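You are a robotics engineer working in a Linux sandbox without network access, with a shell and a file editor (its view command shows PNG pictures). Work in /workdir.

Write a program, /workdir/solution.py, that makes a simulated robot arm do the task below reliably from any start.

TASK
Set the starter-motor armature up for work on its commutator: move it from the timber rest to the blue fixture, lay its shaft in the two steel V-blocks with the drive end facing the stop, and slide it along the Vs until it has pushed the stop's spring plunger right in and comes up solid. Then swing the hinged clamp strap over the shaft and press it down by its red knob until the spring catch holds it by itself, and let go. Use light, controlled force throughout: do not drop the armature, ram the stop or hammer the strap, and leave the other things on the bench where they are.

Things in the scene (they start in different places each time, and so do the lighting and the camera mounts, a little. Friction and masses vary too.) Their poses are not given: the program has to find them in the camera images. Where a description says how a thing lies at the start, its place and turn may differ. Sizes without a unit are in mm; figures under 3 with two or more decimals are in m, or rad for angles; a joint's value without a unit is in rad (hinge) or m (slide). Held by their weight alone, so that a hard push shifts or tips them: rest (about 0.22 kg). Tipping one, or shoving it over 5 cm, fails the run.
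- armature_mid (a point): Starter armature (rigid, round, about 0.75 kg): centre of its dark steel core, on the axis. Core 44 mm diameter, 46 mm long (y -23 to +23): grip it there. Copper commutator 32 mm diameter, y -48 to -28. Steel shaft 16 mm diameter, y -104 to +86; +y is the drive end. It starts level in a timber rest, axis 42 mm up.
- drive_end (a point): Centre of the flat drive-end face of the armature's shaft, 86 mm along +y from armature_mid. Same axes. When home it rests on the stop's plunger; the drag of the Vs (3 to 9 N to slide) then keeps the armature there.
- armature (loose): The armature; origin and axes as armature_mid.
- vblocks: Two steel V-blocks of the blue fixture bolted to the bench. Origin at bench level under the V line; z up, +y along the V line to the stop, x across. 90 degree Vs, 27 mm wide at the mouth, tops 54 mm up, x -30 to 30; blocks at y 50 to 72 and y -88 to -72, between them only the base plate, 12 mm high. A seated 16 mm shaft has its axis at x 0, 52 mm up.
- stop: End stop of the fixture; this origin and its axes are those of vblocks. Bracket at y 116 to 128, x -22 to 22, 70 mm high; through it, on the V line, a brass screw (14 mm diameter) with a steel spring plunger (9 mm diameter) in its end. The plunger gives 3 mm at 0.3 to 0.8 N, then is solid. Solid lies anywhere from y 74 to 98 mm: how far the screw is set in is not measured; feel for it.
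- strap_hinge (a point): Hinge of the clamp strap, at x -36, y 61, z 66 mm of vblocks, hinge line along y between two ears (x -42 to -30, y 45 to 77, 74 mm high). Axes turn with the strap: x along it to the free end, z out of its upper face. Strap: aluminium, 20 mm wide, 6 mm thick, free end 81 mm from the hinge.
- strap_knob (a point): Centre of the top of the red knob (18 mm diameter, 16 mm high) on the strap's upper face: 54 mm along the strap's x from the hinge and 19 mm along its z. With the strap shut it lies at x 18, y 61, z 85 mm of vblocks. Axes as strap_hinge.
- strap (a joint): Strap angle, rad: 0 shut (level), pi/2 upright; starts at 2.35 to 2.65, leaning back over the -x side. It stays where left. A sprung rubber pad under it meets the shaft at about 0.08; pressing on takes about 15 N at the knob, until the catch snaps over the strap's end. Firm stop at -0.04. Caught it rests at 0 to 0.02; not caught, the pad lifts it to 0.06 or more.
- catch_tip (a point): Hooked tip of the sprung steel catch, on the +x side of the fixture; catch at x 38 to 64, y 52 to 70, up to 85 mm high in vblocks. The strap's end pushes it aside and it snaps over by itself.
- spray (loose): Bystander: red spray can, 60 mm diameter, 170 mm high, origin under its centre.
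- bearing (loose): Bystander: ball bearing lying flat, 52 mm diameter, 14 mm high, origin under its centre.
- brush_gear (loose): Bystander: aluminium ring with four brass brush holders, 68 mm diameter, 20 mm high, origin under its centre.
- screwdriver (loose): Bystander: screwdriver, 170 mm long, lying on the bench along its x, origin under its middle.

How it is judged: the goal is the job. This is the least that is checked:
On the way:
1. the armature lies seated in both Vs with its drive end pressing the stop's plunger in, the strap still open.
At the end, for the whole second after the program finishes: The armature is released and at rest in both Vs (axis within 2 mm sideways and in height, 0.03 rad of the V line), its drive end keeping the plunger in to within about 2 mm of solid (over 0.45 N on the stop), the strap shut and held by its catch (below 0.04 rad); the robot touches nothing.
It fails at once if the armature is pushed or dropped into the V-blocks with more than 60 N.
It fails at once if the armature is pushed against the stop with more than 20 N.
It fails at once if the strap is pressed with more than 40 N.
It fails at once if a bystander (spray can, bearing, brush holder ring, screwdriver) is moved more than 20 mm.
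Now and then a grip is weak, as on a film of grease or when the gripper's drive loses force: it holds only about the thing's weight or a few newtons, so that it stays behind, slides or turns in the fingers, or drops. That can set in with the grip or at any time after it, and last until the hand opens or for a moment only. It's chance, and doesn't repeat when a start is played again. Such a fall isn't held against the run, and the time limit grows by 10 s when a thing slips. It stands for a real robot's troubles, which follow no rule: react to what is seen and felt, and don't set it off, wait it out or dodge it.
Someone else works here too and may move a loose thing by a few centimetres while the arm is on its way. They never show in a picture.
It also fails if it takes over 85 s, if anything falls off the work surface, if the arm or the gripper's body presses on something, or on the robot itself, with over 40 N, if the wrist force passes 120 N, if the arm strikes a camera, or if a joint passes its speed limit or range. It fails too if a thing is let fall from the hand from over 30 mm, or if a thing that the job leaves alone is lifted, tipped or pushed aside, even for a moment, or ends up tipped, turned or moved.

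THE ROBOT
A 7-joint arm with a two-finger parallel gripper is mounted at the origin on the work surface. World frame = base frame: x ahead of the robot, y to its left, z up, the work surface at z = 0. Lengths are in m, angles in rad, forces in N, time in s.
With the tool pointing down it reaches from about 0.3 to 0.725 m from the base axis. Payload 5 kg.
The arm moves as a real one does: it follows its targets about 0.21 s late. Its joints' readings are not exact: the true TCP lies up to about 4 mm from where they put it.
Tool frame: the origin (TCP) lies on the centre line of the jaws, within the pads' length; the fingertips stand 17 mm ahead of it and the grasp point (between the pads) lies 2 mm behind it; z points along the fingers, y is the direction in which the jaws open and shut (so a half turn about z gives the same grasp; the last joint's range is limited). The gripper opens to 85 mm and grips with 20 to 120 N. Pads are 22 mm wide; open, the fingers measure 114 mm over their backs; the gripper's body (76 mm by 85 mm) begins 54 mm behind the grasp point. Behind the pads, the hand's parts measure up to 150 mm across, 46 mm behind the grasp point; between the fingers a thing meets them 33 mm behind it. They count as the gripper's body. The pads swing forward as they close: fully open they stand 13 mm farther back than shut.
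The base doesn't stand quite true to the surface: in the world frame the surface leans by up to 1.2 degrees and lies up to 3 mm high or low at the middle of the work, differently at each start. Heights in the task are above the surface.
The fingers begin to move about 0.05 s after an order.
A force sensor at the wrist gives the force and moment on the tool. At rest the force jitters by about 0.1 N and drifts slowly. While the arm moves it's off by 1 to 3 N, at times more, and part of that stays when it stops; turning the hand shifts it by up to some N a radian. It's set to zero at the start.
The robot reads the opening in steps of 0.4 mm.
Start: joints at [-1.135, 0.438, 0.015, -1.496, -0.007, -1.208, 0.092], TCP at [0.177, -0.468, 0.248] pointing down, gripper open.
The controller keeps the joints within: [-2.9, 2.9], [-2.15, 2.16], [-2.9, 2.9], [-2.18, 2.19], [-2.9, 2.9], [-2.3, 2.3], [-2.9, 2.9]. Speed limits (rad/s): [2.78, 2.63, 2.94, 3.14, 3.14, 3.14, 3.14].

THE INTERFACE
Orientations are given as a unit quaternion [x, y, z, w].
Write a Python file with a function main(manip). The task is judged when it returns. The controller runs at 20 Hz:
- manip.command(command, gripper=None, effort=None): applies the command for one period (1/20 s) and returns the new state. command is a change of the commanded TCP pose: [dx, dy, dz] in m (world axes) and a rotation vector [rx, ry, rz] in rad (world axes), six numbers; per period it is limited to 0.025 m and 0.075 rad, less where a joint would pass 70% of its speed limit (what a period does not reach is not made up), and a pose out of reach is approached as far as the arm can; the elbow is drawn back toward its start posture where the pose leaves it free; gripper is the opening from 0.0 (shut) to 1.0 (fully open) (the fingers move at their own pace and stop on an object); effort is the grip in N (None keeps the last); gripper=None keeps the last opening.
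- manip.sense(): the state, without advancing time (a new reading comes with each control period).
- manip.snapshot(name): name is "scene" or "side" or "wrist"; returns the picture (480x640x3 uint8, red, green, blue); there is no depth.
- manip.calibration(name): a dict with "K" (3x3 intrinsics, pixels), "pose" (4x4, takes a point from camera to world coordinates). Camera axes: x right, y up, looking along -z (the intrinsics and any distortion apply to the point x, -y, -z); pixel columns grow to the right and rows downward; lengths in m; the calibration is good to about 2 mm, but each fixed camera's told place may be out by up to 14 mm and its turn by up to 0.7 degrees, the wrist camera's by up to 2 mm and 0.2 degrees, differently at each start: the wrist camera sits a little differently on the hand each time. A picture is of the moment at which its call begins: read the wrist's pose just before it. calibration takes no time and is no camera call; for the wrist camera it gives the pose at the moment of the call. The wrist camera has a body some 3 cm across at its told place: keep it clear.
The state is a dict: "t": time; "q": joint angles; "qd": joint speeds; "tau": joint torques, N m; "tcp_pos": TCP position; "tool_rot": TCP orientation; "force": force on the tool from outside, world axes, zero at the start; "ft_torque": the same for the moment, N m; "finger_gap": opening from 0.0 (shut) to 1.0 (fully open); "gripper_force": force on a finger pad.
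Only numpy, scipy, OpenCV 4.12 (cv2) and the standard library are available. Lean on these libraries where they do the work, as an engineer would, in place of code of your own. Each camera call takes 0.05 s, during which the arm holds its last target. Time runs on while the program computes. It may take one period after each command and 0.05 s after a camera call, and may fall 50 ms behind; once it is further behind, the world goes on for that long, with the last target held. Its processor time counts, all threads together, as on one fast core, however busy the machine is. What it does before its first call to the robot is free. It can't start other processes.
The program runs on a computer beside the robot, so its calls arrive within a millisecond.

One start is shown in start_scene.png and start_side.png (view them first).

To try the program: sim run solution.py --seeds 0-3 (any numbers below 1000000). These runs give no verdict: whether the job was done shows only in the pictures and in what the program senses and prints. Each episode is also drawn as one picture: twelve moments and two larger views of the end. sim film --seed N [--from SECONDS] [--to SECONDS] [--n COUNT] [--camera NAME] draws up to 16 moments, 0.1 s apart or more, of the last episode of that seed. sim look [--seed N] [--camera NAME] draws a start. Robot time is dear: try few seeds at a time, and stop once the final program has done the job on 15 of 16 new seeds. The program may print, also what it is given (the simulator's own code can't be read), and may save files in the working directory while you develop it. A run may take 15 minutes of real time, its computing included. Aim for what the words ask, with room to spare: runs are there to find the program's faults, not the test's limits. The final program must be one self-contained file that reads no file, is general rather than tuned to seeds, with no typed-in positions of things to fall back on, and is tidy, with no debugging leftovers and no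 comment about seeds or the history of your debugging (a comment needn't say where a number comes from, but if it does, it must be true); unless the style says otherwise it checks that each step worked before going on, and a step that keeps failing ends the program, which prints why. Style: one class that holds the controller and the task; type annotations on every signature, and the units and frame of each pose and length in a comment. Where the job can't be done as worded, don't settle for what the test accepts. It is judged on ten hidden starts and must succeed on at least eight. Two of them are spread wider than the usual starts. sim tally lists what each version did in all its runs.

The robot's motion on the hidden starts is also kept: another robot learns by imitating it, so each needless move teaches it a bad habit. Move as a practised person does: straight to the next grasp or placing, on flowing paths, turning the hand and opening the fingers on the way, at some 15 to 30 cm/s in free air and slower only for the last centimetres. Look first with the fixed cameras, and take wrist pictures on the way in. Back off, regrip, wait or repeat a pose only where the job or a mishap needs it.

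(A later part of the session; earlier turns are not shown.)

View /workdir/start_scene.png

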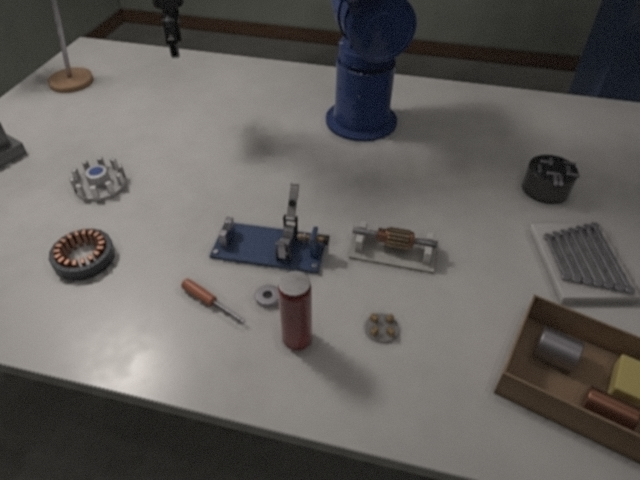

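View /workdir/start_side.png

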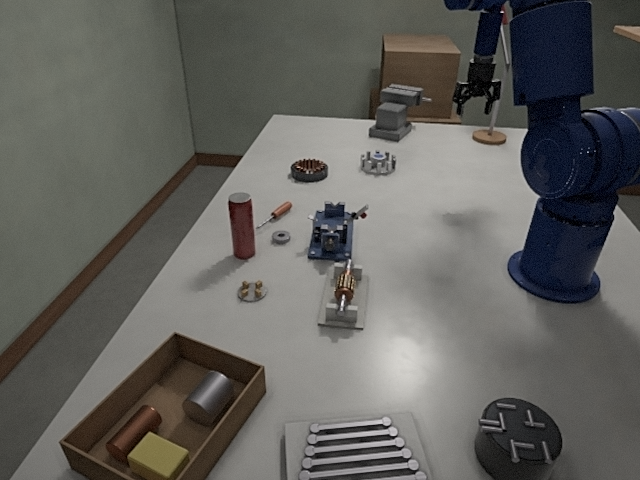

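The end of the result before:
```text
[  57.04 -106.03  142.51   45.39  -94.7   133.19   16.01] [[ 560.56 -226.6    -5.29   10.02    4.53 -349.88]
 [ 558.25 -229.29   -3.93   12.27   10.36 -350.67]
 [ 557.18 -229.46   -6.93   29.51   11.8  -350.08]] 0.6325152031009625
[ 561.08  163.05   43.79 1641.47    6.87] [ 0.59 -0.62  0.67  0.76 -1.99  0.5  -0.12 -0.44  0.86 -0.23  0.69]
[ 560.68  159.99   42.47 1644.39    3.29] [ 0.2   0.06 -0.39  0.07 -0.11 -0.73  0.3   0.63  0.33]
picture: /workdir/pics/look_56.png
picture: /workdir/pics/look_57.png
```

```bash
cd /workdir; mkdir -p looks; for s in $(seq 8 31); do i=$((10+2*(s-8))); cp pics/look_$i.png looks/scene_$s.png; cp pics/look_$((i+1)).png looks/side_$s.png; done; python3 -c "
import cv2,numpy as np
im=[cv2.imread(f'looks/scene_{i}.png')[110:380,90:570] for i in range(8,32)]
cv2.imwrite('m.png',np.vstack([np.hstack(im[i:i+4]) for i in range(0,24,4)]))
im=[cv2.imread(f'looks/side_{i}.png')[130:450,160:480] for i in range(8,32)]
cv2.imwrite('m2.png',np.vstack([np.hstack(im[i:i+6]) for i in range(0,24,6)]))"
```

View /workdir/m.png

View /workdir/m2.png

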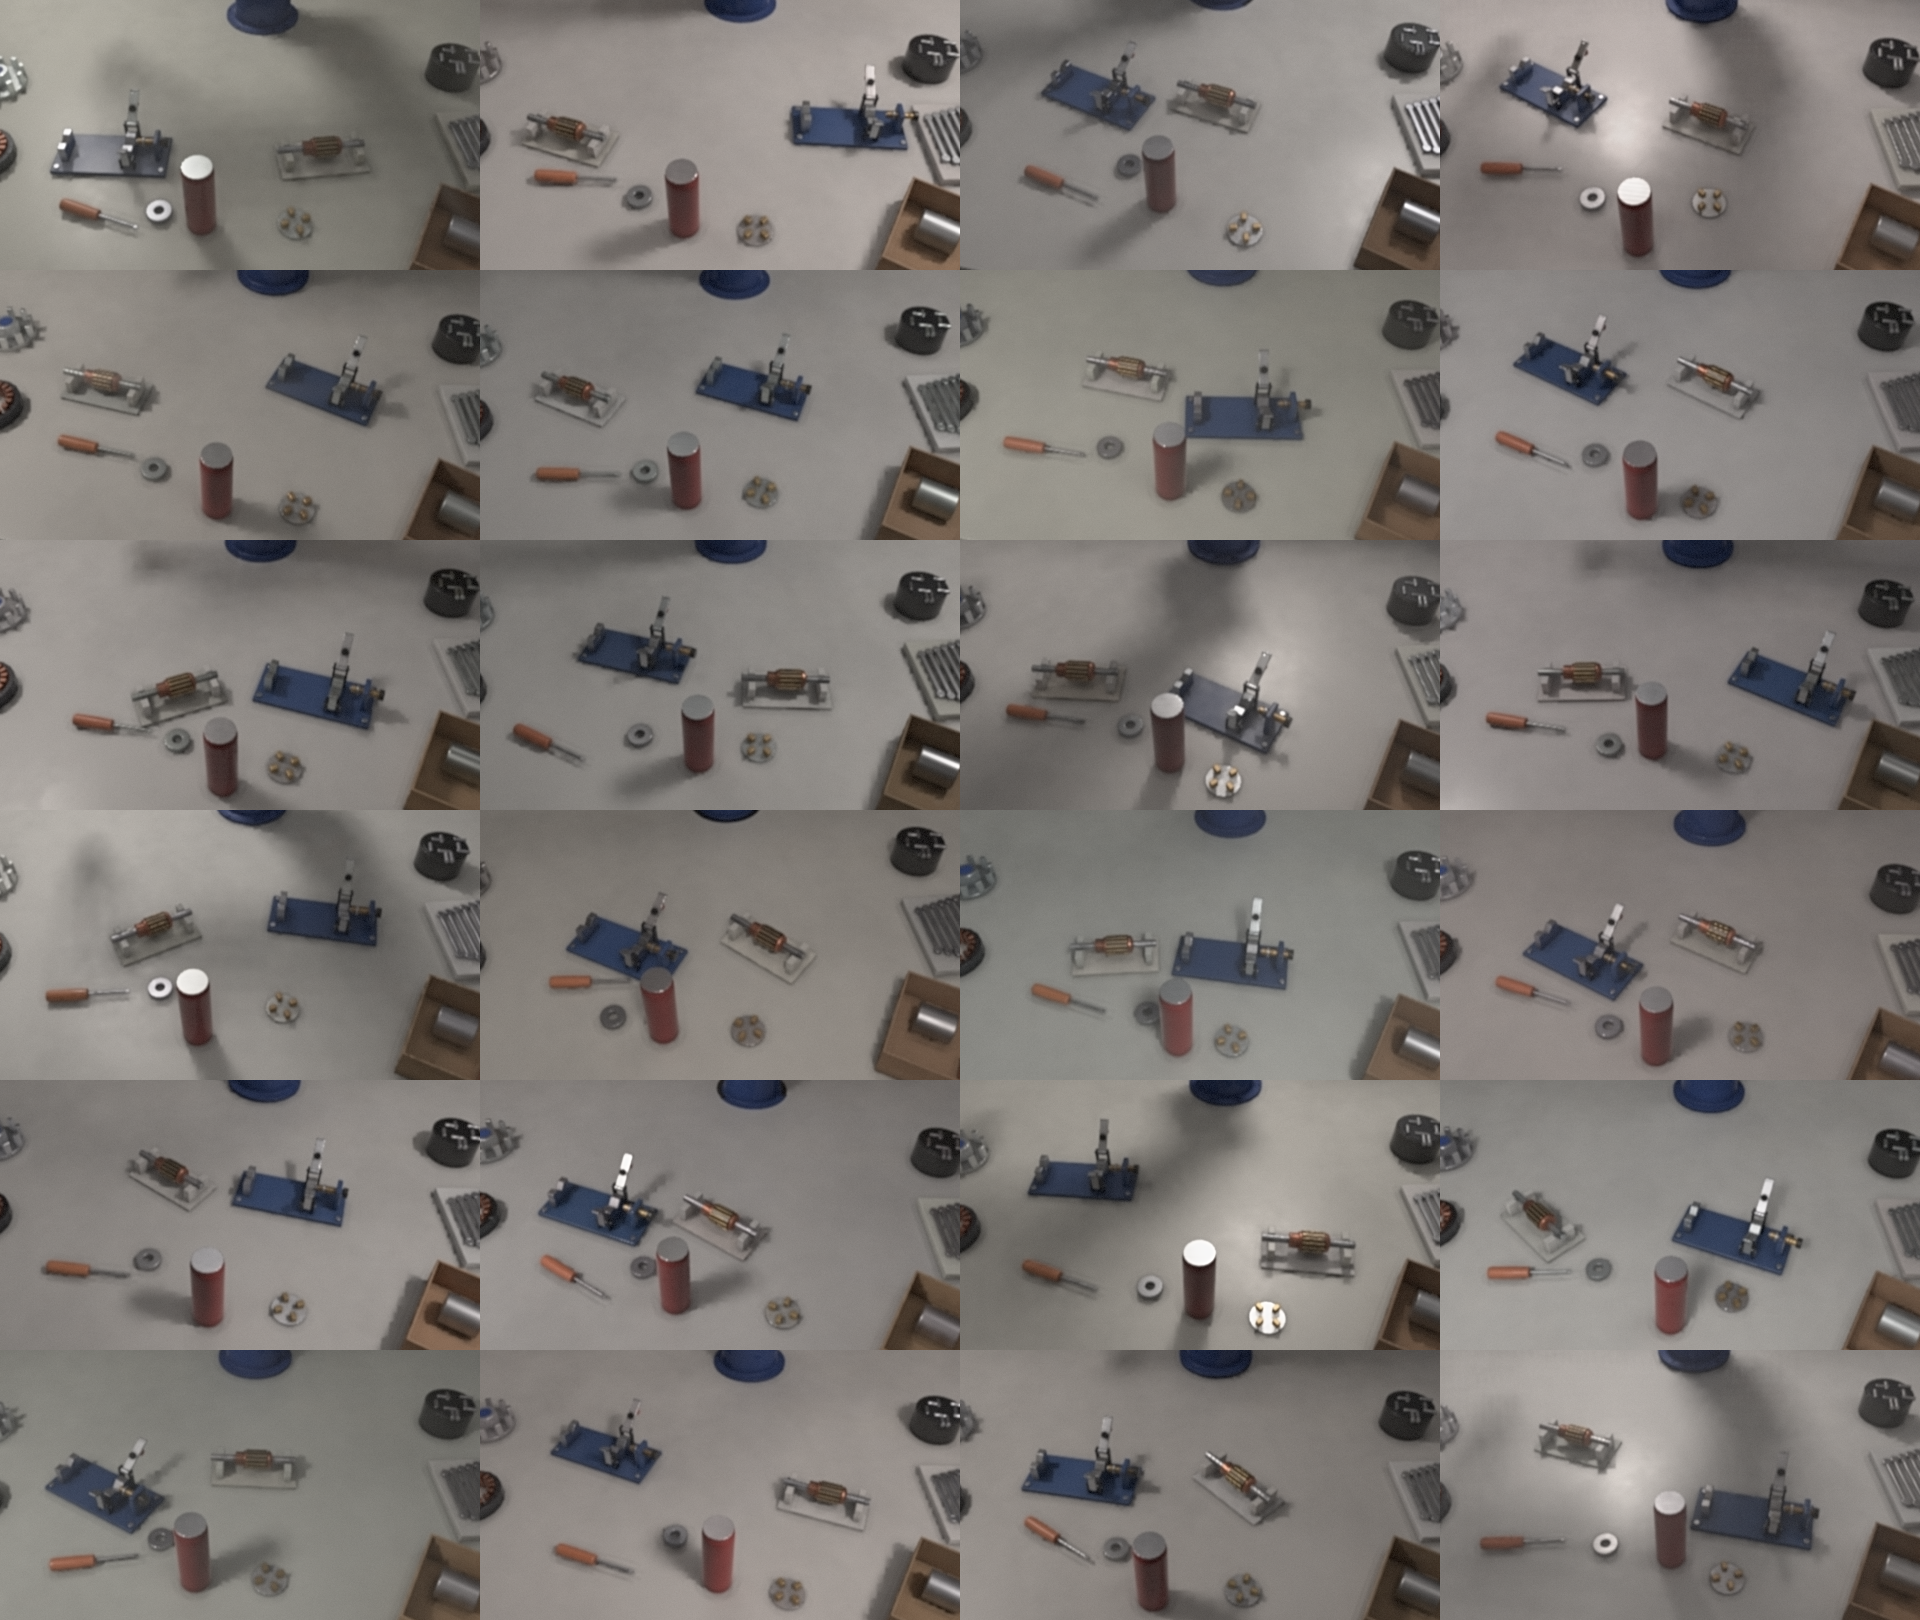

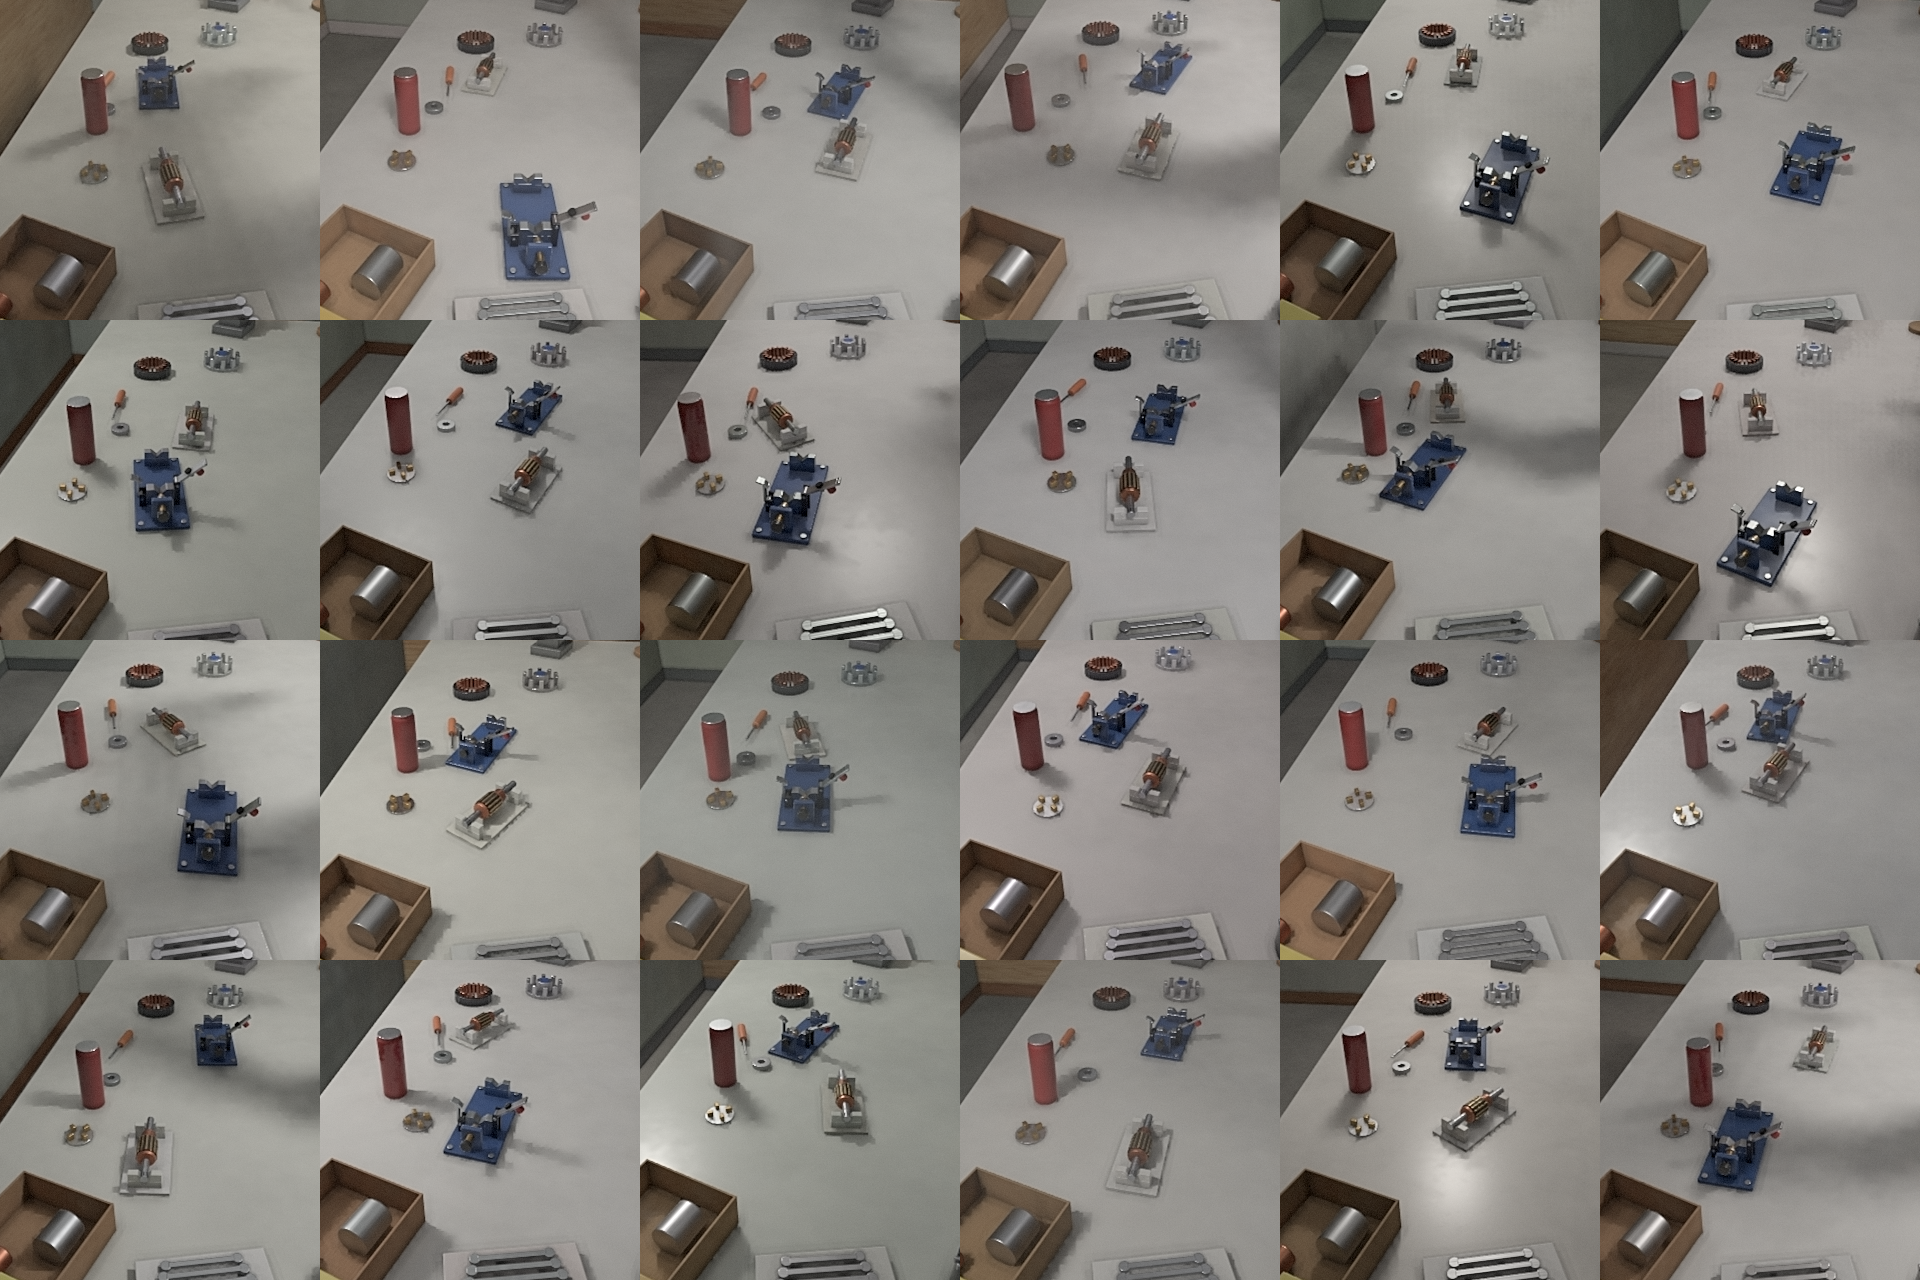

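```bash
cd /workdir; cat > vis.py <<'E'
from __future__ import annotations

from typing import Any, Callable, Iterable, Optional

import cv2
import numpy as np
from scipy.interpolate import CubicSpline
from scipy.spatial.transform import Rotation

Array = np.ndarray
# A picture (white-balanced RGB, bench = 1), its 3x3 intrinsics (pixels) and its 4x4 camera-to-world pose (m).
View = tuple[Array, Array, Array]
# A convex piece of a thing: its corners (m, the thing's frame) and its look in the feature picture.
Part = tuple[Array, tuple[float, float, float]]
# Edge samples: points and outward normals (m, the thing's frame) and the kind of edge at each.
Edges = tuple[Array, Array, Array]

MM = 1e-3
UP = np.array([0.0, 0.0, 1.0])

# Armature, its own frame, mm: rows of (y from, y to, radius at from, radius at to).
ARMATURE_SECTIONS = np.array([[-104, -48, 8, 8], [-48, -28, 16, 16], [-28, -23, 19.5, 19.5], [-23, 23, 22.3, 22.3],
                              [23, 29, 20, 20], [29, 36, 20, 11], [36, 86, 8, 8]]) * MM
# Fixture, vblocks frame, mm: boxes as (x from, x to, y from, y to, z from, z to).
PLATE = np.array([-56, 56, -106, 142, 0, 12]) * MM
V_BLOCKS = np.array([[-30, 30, -88, -72, 12, 54], [-30, 30, 50, 72, 12, 54]]) * MM
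BRACKET = np.array([-22, 22, 116, 128, 12, 70]) * MM
CLAMP = np.array([-42, 64, 45, 77, 12, 85]) * MM
BOLTS = np.array([[x, y, 16] for x in (-45, 45) for y in (-95, 132)]) * MM
BOLT_RADIUS = 6 * MM

# Looks in the feature picture: (redness, yellowness, darkness) and (blueness, unused, unused).
COPPER, CORE, STEEL = (0.28, 0.16, 0.10), (0.05, 0.17, 0.14), (0.0, 0.0, 0.06)
BLUE, NOT_BLUE = (1.0, 0.0, 0.0), (0.2, 0.0, 0.0)
# Kinds of edge.
BLUE_RIM, CORE_SIDE, COPPER_SIDE, COPPER_END, SHAFT_SIDE = range(5)


def unit(v: Array) -> Array:
    return v / np.linalg.norm(v, axis=-1, keepdims=True)


def make_pose(position: Iterable[float], rotation: Optional[Rotation] = None) -> Array:
    """4x4 pose from a position (m) and a rotation, both in the parent frame."""
    pose = np.eye(4)
    pose[:3, 3] = position
    if rotation is not None:
        pose[:3, :3] = rotation.as_matrix()
    return pose


def turn(axis: str, angle: float) -> Rotation:
    return Rotation.from_euler(axis, angle)


def carry_to(pose: Array, points: Array) -> Array:
    """Points (m) of the pose's own frame, expressed in its parent frame."""
    return np.asarray(points) @ pose[:3, :3].T + pose[:3, 3]


def offset(pose: Array, origin: Array) -> Array:
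    """Shift (m) and rotation vector (rad), parent axes, that take `origin` to `pose`."""
    return np.r_[pose[:3, 3] - origin[:3, 3], Rotation.from_matrix(pose[:3, :3] @ origin[:3, :3].T).as_rotvec()]


def moved(pose: Array, change: Array) -> Array:
    """The pose shifted (m) and turned about its own origin (rotation vector, rad), parent axes."""
    return make_pose(pose[:3, 3] + change[:3], Rotation.from_rotvec(change[3:]) * Rotation.from_matrix(pose[:3, :3]))


def project(view: View, points: Array) -> Array:
    """Pixels of world points (m)."""
    _, intrinsics, camera = view
    local = (points - camera[:3, 3]) @ camera[:3, :3] * [1, -1, -1]
    return (local @ intrinsics.T)[..., :2] / np.maximum(local[..., 2:], 0.02)


def unproject(view: View, pixel: Array, height: float) -> Array:
    """World point (m) that a pixel shows at a world height (m)."""
    _, intrinsics, camera = view
    ray = camera[:3, :3] @ (np.linalg.solve(intrinsics, [*pixel, 1.0]) * [1, -1, -1])
    return camera[:3, 3] + ray * (height - camera[2, 3]) / ray[2]


def white_balanced(picture: Array) -> Array:
    """The picture scaled so that the bench, its brighter neutral part, is 1 in each colour."""
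    sample = picture[100::8, 40:-40:8].reshape(-1, 3).astype(np.float32)
    level = sample.min(axis=1)
    bench = np.median(sample[level >= np.percentile(level, 55)], axis=0)
    return cv2.transform(picture.astype(np.float32), np.diag(1 / bench))


def shrunk(view: View, scale: float) -> View:
    picture, intrinsics, camera = view
    small = cv2.resize(picture, None, fx=scale, fy=scale, interpolation=cv2.INTER_AREA)
    shift = (scale - 1) / 2
    return small, np.array([[scale, 0, shift], [0, scale, shift], [0, 0, 1]]) @ intrinsics, camera


def contrast(a: Array, b: Array) -> Array:
    return (a - b) / (a + b + 0.1)


def armature_features(picture: Array) -> Array:
    red, green, blue = cv2.split(picture)
    warm = contrast(red, blue) > -0.03
    return cv2.merge([np.clip(contrast(red, green), 0, 0.35), np.clip(contrast(green, blue), 0, 0.3),
                      np.clip(0.85 - green, 0, 0.5) * 0.3 * warm * (green > 0.15)])


def fixture_features(picture: Array) -> Array:
    blueness = np.clip((contrast(picture[..., 2], picture[..., 0]) - 0.03) / 0.1, 0, 1)
    return cv2.merge([blueness, 0 * blueness, 0 * blueness])


def box_corners(box: Array) -> Array:
    return np.array([[x, y, z] for x in box[:2] for y in box[2:4] for z in box[4:]])


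def armature_parts() -> list[Part]:
    angles = np.linspace(0, 2 * np.pi, 16, endpoint=False)
    looks = (STEEL, COPPER, COPPER, CORE, COPPER, COPPER, STEEL)
    return [(np.array([[r * np.cos(a), y, r * np.sin(a)] for y, r in ((y0, r0), (y1, r1)) for a in angles]), look)
            for (y0, y1, r0, r1), look in zip(ARMATURE_SECTIONS, looks)]


def fixture_parts() -> list[Part]:
    steel = [np.r_[box[:4], 0.04, box[5]] for box in V_BLOCKS] + [np.array([-40, 50, 52, 70, 30, 70]) * MM]
    return ([(box_corners(box), BLUE) for box in (PLATE, *V_BLOCKS, BRACKET)]
            + [(box_corners(box), NOT_BLUE) for box in steel])


ARMATURE_PARTS, FIXTURE_PARTS = armature_parts(), fixture_parts()


def match(view: View, features: Array, parts: list[Part], pose: Array, reach: float) -> tuple[float, Array]:
    """Slide a drawing of the thing at `pose` (world, m) by up to `reach` (m) over the features.

    Returns the best correlation and the world pose there, at the same height."""
    corners = [carry_to(pose, points) for points, _ in parts]
    pixels = [project(view, points) for points in corners]
    per_metre = view[1][0, 0] / np.linalg.norm(pose[:3, 3] - view[2][:3, 3])
    every = np.vstack(pixels)
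    centre = (every.min(axis=0) + every.max(axis=0)) / 2
    half = int(0.55 * per_metre * np.ptp(np.vstack([points for points, _ in parts])[:, 1]))
    corner = np.round(centre).astype(int) - half
    drawing = np.zeros((2 * half + 1, 2 * half + 1, 3), np.float32)
    order: Iterable[int] = range(len(parts))
    if parts is ARMATURE_PARTS:
        order = np.argsort([-abs((points.mean(axis=0) - view[2][:3, 3]) @ pose[:3, 1]) for points in corners])
    for index in order:
        hull = cv2.convexHull(np.round((pixels[index] - corner) * 16).astype(np.int32))
        cv2.fillConvexPoly(drawing, hull, parts[index][1], shift=4)
    drawing = cv2.GaussianBlur(drawing, (0, 0), 0.8)
    margin = int(reach * per_metre) + 1
    size = 2 * (half + margin) + 1
    window = cv2.warpAffine(features, np.float32([[1, 0, margin - corner[0]], [0, 1, margin - corner[1]]]),
                            (size, size), flags=cv2.INTER_NEAREST)
    _, score, _, best = cv2.minMaxLoc(cv2.matchTemplate(window, drawing, cv2.TM_CCOEFF_NORMED))
    found = pose.copy()
    found[:3, 3] = unproject(view, project(view, pose[:3, 3]) + best - margin, pose[2, 3])
    return score, found


def search(view: View, features: Array, parts: list[Part], pose: Array, yaws: Iterable[float],
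           reach: float) -> tuple[float, Array]:
    """Best match of `pose` (world, m) turned about the vertical by each of `yaws` (rad)."""
    return max((match(view, features, parts, moved(pose, np.r_[0, 0, 0, 0, 0, yaw]), reach) for yaw in yaws),
               key=lambda result: result[0])


def blobs(view: View, mask: Array, height: float, area: tuple[float, float]) -> list[Array]:
    """World centres (m, at `height`) of the mask's patches within the arm's reach whose area (m^2) is in range."""
    mask = cv2.morphologyEx(mask.astype(np.uint8), cv2.MORPH_CLOSE, np.ones((3, 3), np.uint8))
    _, _, stats, centres = cv2.connectedComponentsWithStats(mask)
    found = []
    for pixels, centre in zip(stats[1:, cv2.CC_STAT_AREA], centres[1:]):
        if pixels < 12:
            continue
        point = unproject(view, centre, height)
        size = pixels * (np.linalg.norm(point - view[2][:3, 3]) / view[1][0, 0]) ** 2
        if area[0] < size < area[1] and point[0] > 0.1 and 0.25 < np.hypot(*point[:2]) < 0.85:
            found.append(point)
    return found


def locate(views: list[View], features: list[Array], masks: list[Array], parts: list[Part], height: float,
           area: tuple[float, float]) -> tuple[float, Array]:
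    """Score and rough world pose (m) of a thing whose origin is at `height` (m), from the fixed cameras together."""
    seeds: list[Array] = []
    for view, mask in zip(views, masks):
        seeds += [p for p in blobs(view, mask, height, area) if all(np.linalg.norm(p - q) > 0.04 for q in seeds)]

    def joint(pose: Array) -> tuple[float, Array]:
        scores, poses = zip(*(match(v, f, parts, pose, 0.03) for v, f in zip(views, features)))
        weights = np.maximum(scores, 0.01) ** 4
        return float(np.mean(scores)), make_pose(np.average([p[:3, 3] for p in poses], axis=0, weights=weights),
                                                 Rotation.from_matrix(pose[:3, :3]))

    def best(pose: Array, yaws: Array) -> tuple[float, Array]:
        return max((joint(moved(pose, np.r_[0, 0, 0, 0, 0, yaw])) for yaw in yaws), key=lambda result: result[0])

    rough = sorted((best(make_pose(p), np.arange(6) * np.pi / 3) for p in seeds), key=lambda result: -result[0])
    fine = [best(pose, np.r_[-0.5:0.6:0.25, np.pi - 0.5:np.pi + 0.6:0.25]) for _, pose in rough[:2]]
    if not fine:
        return 0.0, np.eye(4)
    return best(max(fine, key=lambda result: result[0])[1], np.r_[-0.12:0.13:0.06])


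def fixture_edges(eye: Array) -> Edges:
    """Borders of the blue paint as seen from `eye` (m, vblocks frame); the normals point away from the blue."""
    points, normals = [], []
    for box, sign, step in ((PLATE, 1, 0.006), (V_BLOCKS[0], -1, 0.003), (V_BLOCKS[1], -1, 0.003)):
        for axis in (0, 1):
            low, high = box[2 - 2 * axis:4 - 2 * axis]
            along = np.arange(low + 0.004, high - 0.003, step)
            if box is not PLATE and axis == 1:
                along = along[np.abs(along) > 0.015]
            for side, place in zip((-1, 1), box[2 * axis:2 * axis + 2]):
                wall_seen = box is PLATE and side * (eye[axis] - place) > 0
                row = np.full((len(along), 3), box[4] if wall_seen else box[5])
                row[:, axis], row[:, 1 - axis] = place, along
                points.append(row)
                normals.append(np.tile(np.eye(3)[axis] * side * sign, (len(along), 1)))
    angles = np.linspace(0, 2 * np.pi, 12, endpoint=False)
    ring = np.c_[np.cos(angles), np.sin(angles), 0 * angles]
    for bolt in BOLTS:
        far_side = ring[ring @ unit(eye - bolt) < 0.15]
        points.append(bolt + BOLT_RADIUS * far_side)
        normals.append(-far_side)
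    points = np.vstack(points)
    return points, np.vstack(normals), np.full(len(points), BLUE_RIM)


def hidden_by_armature(points: Array, eye: Array, grown: float) -> Array:
    """Whether the armature, thickened by `grown` (m), hides points from `eye` (both m, armature frame)."""
    rays = unit(eye - points)
    flat = rays[:, [0, 2]]
    nearest = -(points[:, [0, 2]] * flat).sum(axis=1) / (flat ** 2).sum(axis=1)
    miss = np.linalg.norm(points[:, [0, 2]] + nearest[:, None] * flat, axis=1)
    hidden = np.zeros(len(points), bool)
    for y0, y1, r0, r1 in ARMATURE_SECTIONS:
        radius = (r0 + r1) / 2 + grown
        chord = np.sqrt(np.maximum(radius ** 2 - miss ** 2, 0) / (flat ** 2).sum(axis=1))
        ends = points[:, 1, None] + rays[:, 1, None] * np.c_[np.maximum(nearest - chord, 0), nearest + chord]
        hidden |= ((miss < radius) & (nearest + chord > 0)
                   & (ends.max(axis=1) > y0 - grown) & (ends.min(axis=1) < y1 + grown))
    return hidden


def armature_edges(eye: Array) -> Edges:
    """Outline and colour borders of the armature as seen from `eye` (m, armature frame)."""
    facing, distance = np.arctan2(eye[2], eye[0]), np.hypot(eye[0], eye[2])
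    rows = []  # y, radius, angle round the axis, normal along y (0: radial), kind
    for index, kind, step in ((0, SHAFT_SIDE, 4), (1, COPPER_SIDE, 2), (3, CORE_SIDE, 3), (4, COPPER_SIDE, 2),
                              (6, SHAFT_SIDE, 4)):
        y0, y1, radius, _ = ARMATURE_SECTIONS[index]
        graze = np.arccos(min(radius / distance, 1.0))
        rows += [(y, radius, facing + side * graze, 0, kind)
                 for y in np.arange(y0 + 2 * MM, y1 - MM, step * MM) for side in (-1, 1)]
    for y, radius, normal in ((-0.023, 0.022, 1), (0.023, 0.022, -1), (-0.048, 0.016, -1), (0.036, 0.011, 1)):
        if abs(y) > 0.03 and normal * (eye[1] - y) > 0:
            radius = 0.008  # the copper's end face is in view: it meets the steel at the shaft
        rows += [(y, radius, facing + angle, normal, COPPER_END) for angle in np.linspace(-0.9, 0.9, 15)]
    y, radius, angle, axial, kinds = np.array(rows).T
    radial = np.c_[np.cos(angle), 0 * angle, np.sin(angle)]
    points = radial * radius[:, None] + np.outer(y, [0, 1, 0])
    normals = np.where(axial[:, None] == 0, radial, np.outer(axial, [0, 1, 0]))
    seen = ~hidden_by_armature(points, eye, -0.4 * MM)
    return points[seen], normals[seen], kinds[seen].astype(int)


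def edge_strength(profiles: Array, kinds: Array) -> Array:
    """How much each step of the colour profiles (edge, step, RGB; running outward) looks like its kind of edge."""
    red, green, blue = np.moveaxis(profiles, -1, 0)
    blueness = contrast(blue, red)
    inside, outside = np.roll(blueness, 3, axis=1), np.roll(blueness, -3, axis=1)
    leaves_blue = np.clip((inside - outside - 0.03) / 0.06, 0, 1) * (np.abs(outside) < 0.12)
    slopes = np.gradient(profiles, axis=1)
    d_red, d_green, d_blue = np.moveaxis(slopes, -1, 0)
    choices = (d_red * leaves_blue, d_blue * (outside > -0.1), (d_blue - d_red) * (outside > -0.1),
               2 * (d_green - d_red), np.abs(slopes).mean(axis=2))
    return np.choose(kinds[:, None], choices)


def fit(view: View, edges: Callable[[Array], Edges], start: Array, prior: Array, spread: Array,
        reaches: Iterable[float], hidden: Optional[Callable[[Array], Array]] = None) -> tuple[Array, Array, Array]:
    """Refine a world pose (m) by pulling the thing's edges onto those of the picture.

    `spread` is how far the pose may stray from `prior` (m and rad, along and about the prior's own axes),
    `reaches` how far each pass looks for an edge (m), `hidden` marks covered world points.
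    Returns the pose, the kinds of the edge samples in view, and which of them agree with it."""
    picture, intrinsics, camera = view
    axes = np.kron(np.eye(2), prior[:3, :3])
    stiffness = axes @ np.diag(np.asarray(spread) ** -2.0) @ axes.T
    pose = start
    kinds, agree = np.zeros(0, int), np.zeros(0, bool)
    for reach in reaches:
        local, normals, kinds = edges(carry_to(np.linalg.inv(pose), camera[:3, 3]))
        points, normals = carry_to(pose, local), normals @ pose[:3, :3].T
        pixels = project(view, points)
        keep = ((pixels > 4) & (pixels < np.array(picture.shape[1::-1]) - 5)).all(axis=1)
        if hidden is not None:
            keep &= ~hidden(points)
        points, normals, kinds, pixels = points[keep], normals[keep], kinds[keep], pixels[keep]
        if len(points) < 15:
            return start, kinds, np.zeros(len(kinds), bool)
        slope = np.stack([project(view, points + 1e-4 * axis) - pixels for axis in np.eye(3)], axis=2) / 1e-4
        across = unit(np.einsum("nij,nj->ni", slope, normals))
        span = max(2.0, reach * intrinsics[0, 0] / np.linalg.norm(points.mean(axis=0) - camera[:3, 3]))
        steps = np.arange(-int(span) - 4, int(span) + 5)
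        grid = (pixels[:, None] + steps[None, :, None] * across[:, None]).astype(np.float32)
        profiles = cv2.remap(picture, grid, None, cv2.INTER_LINEAR, borderMode=cv2.BORDER_REPLICATE)
        strength = edge_strength(cv2.GaussianBlur(profiles, (5, 1), 0.8), kinds)
        peak = 4 + np.argmax((strength * np.exp(-0.5 * (steps / span) ** 2))[:, 4:-4], axis=1)
        before, top, after = (strength[np.arange(len(peak)), peak + k] for k in (-1, 0, 1))
        gap = steps[peak] + np.clip((after - before) / np.maximum(2 * (2 * top - before - after), 1e-6), -1, 1)
        found = top > 0.02
        trust = found * np.where(kinds == SHAFT_SIDE, 0.4 * (reach < 0.003), 1.0)
        pull = np.einsum("ni,nij->nj", across, slope)
        jacobian = np.c_[pull, np.cross(points - pose[:3, 3], pull)]
        strayed, change = offset(pose, prior), np.zeros(6)
        for scale in (span, span / 2, span / 4, span / 4):
            weights = trust / (1 + ((gap - jacobian @ change) / max(scale, 0.8)) ** 2) ** 2 / (4 + span)
            change = np.linalg.solve((jacobian.T * weights) @ jacobian + stiffness,
                                     (jacobian.T * weights) @ gap - stiffness @ strayed)
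        pose = moved(pose, change)
        agree = found & (np.abs(gap - jacobian @ change) < 0.6 * span)
    return pose, kinds, agree
E
cat > t1.py <<'E'
from vis import *
import pickle,time,glob
cv2.setNumThreads(1)
np.set_printoptions(precision=2,suppress=True,linewidth=170)
l,s=pickle.load(open('d/q0.pkl','rb'))
def V(x): return white_balanced(x[1]),x[2]['K'],x[2]['pose']
def draw(v,T,ed,Z=3):
    P,N,k=ed(carry_to(np.linalg.inv(T),v[2][:3,3]));uv=project(v,carry_to(T,P))
    im=cv2.resize(np.clip(v[0]*170,0,255).astype('u1')[...,::-1],None,fx=Z,fy=Z,interpolation=cv2.INTER_CUBIC)
    for p in uv: cv2.circle(im,tuple(np.round((p+.5)*Z-.5).astype(int).tolist()),1,(0,255,0),-1)
    return im
if __name__=='__main__':
  out=[]
  for i in (0,1,2,3,10,11,12):
    v=V(s[2+i]);T=make_pose([.559,-.228,0],turn('z',-.35));t=time.time()
    T,k,a=fit(v,fixture_edges,T,T,[.02,.02,.01,.02,.02,.1],[.012,.006,.003,.0015,.001])
    print(i,offset(T,np.eye(4))*1e3,len(k),a.mean().round(2),round(time.time()-t,3));out.append(draw(v,T,fixture_edges))
  cv2.imwrite('m.png',np.hstack([out[1][:,400:1300],out[5][:,500:1400]]))
  out=[]
  for i in (4,5,6,7,8,9):
    v=V(s[2+i]);T=make_pose([.56,.162,0.042],turn('z',.07));t=time.time()
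    T,k,a=fit(v,armature_edges,T,T,[.02,.02,.01,.02,.001,.1],[.006,.003,.0015,.001])
    print(i,offset(T,np.eye(4))*1e3,len(k),[a[k==j].mean().round(2) for j in range(1,5)],round(time.time()-t,3));out.append(draw(v,T,armature_edges))
  cv2.imwrite('m2.png',np.hstack([out[1][:,450:950],out[2][:,350:900],out[5][:,700:1250]]))
E
OMP_NUM_THREADS=1 python3 t1.py
```

View /workdir/m.png

View /workdir/m2.png

```text
0 [ 561.82 -227.17   -3.24    3.03   -4.45 -349.14] 201 0.61 0.008
1 [ 561.28 -227.16   -3.21    2.33   -3.33 -351.69] 200 0.62 0.007
2 [ 558.09 -228.69    2.95   -6.75   -1.54 -351.97] 120 0.72 0.006
3 [ 559.33 -228.18   -0.56   -4.8    -1.92 -356.82] 173 0.52 0.007
10 [ 558.78 -226.72    2.57   19.57   -5.98 -349.23] 164 0.66 0.007
11 [ 558.83 -227.2     0.13   21.73    1.01 -351.33] 154 0.66 0.007
12 [ 555.73 -228.08   -3.31    7.13   -1.14 -349.56] 126 0.52 0.006
4 [563.   164.69  36.29   2.29   0.08  69.79] 145 [np.float64(0.97), np.float64(0.85), np.float64(0.53), np.float64(0.54)] 0.007
5 [562.08 164.17  41.2    1.75   0.05  83.93] 145 [np.float64(0.47), np.float64(0.45), np.float64(0.51), np.float64(0.4)] 0.006
6 [561.53 164.06  42.37  -0.97  -0.03  68.98] 138 [np.float64(0.6), np.float64(0.06), np.float64(0.58), np.float64(0.82)] 0.007
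7 [559.68 163.    46.31   1.51   0.06  79.51] 147 [np.float64(0.63), np.float64(0.41), np.float64(0.78), np.float64(0.66)] 0.006
8 [559.81 157.93  34.86  -0.86  -0.03  78.56] 160 [np.float64(1.0), np.float64(0.9), np.float64(0.75), np.float64(0.64)] 0.007
9 [560.51 157.74  38.18  -1.16  -0.04  78.08] 156 [np.float64(0.9), np.float64(0.78), np.float64(0.72), np.float64(0.62)] 0.007
```

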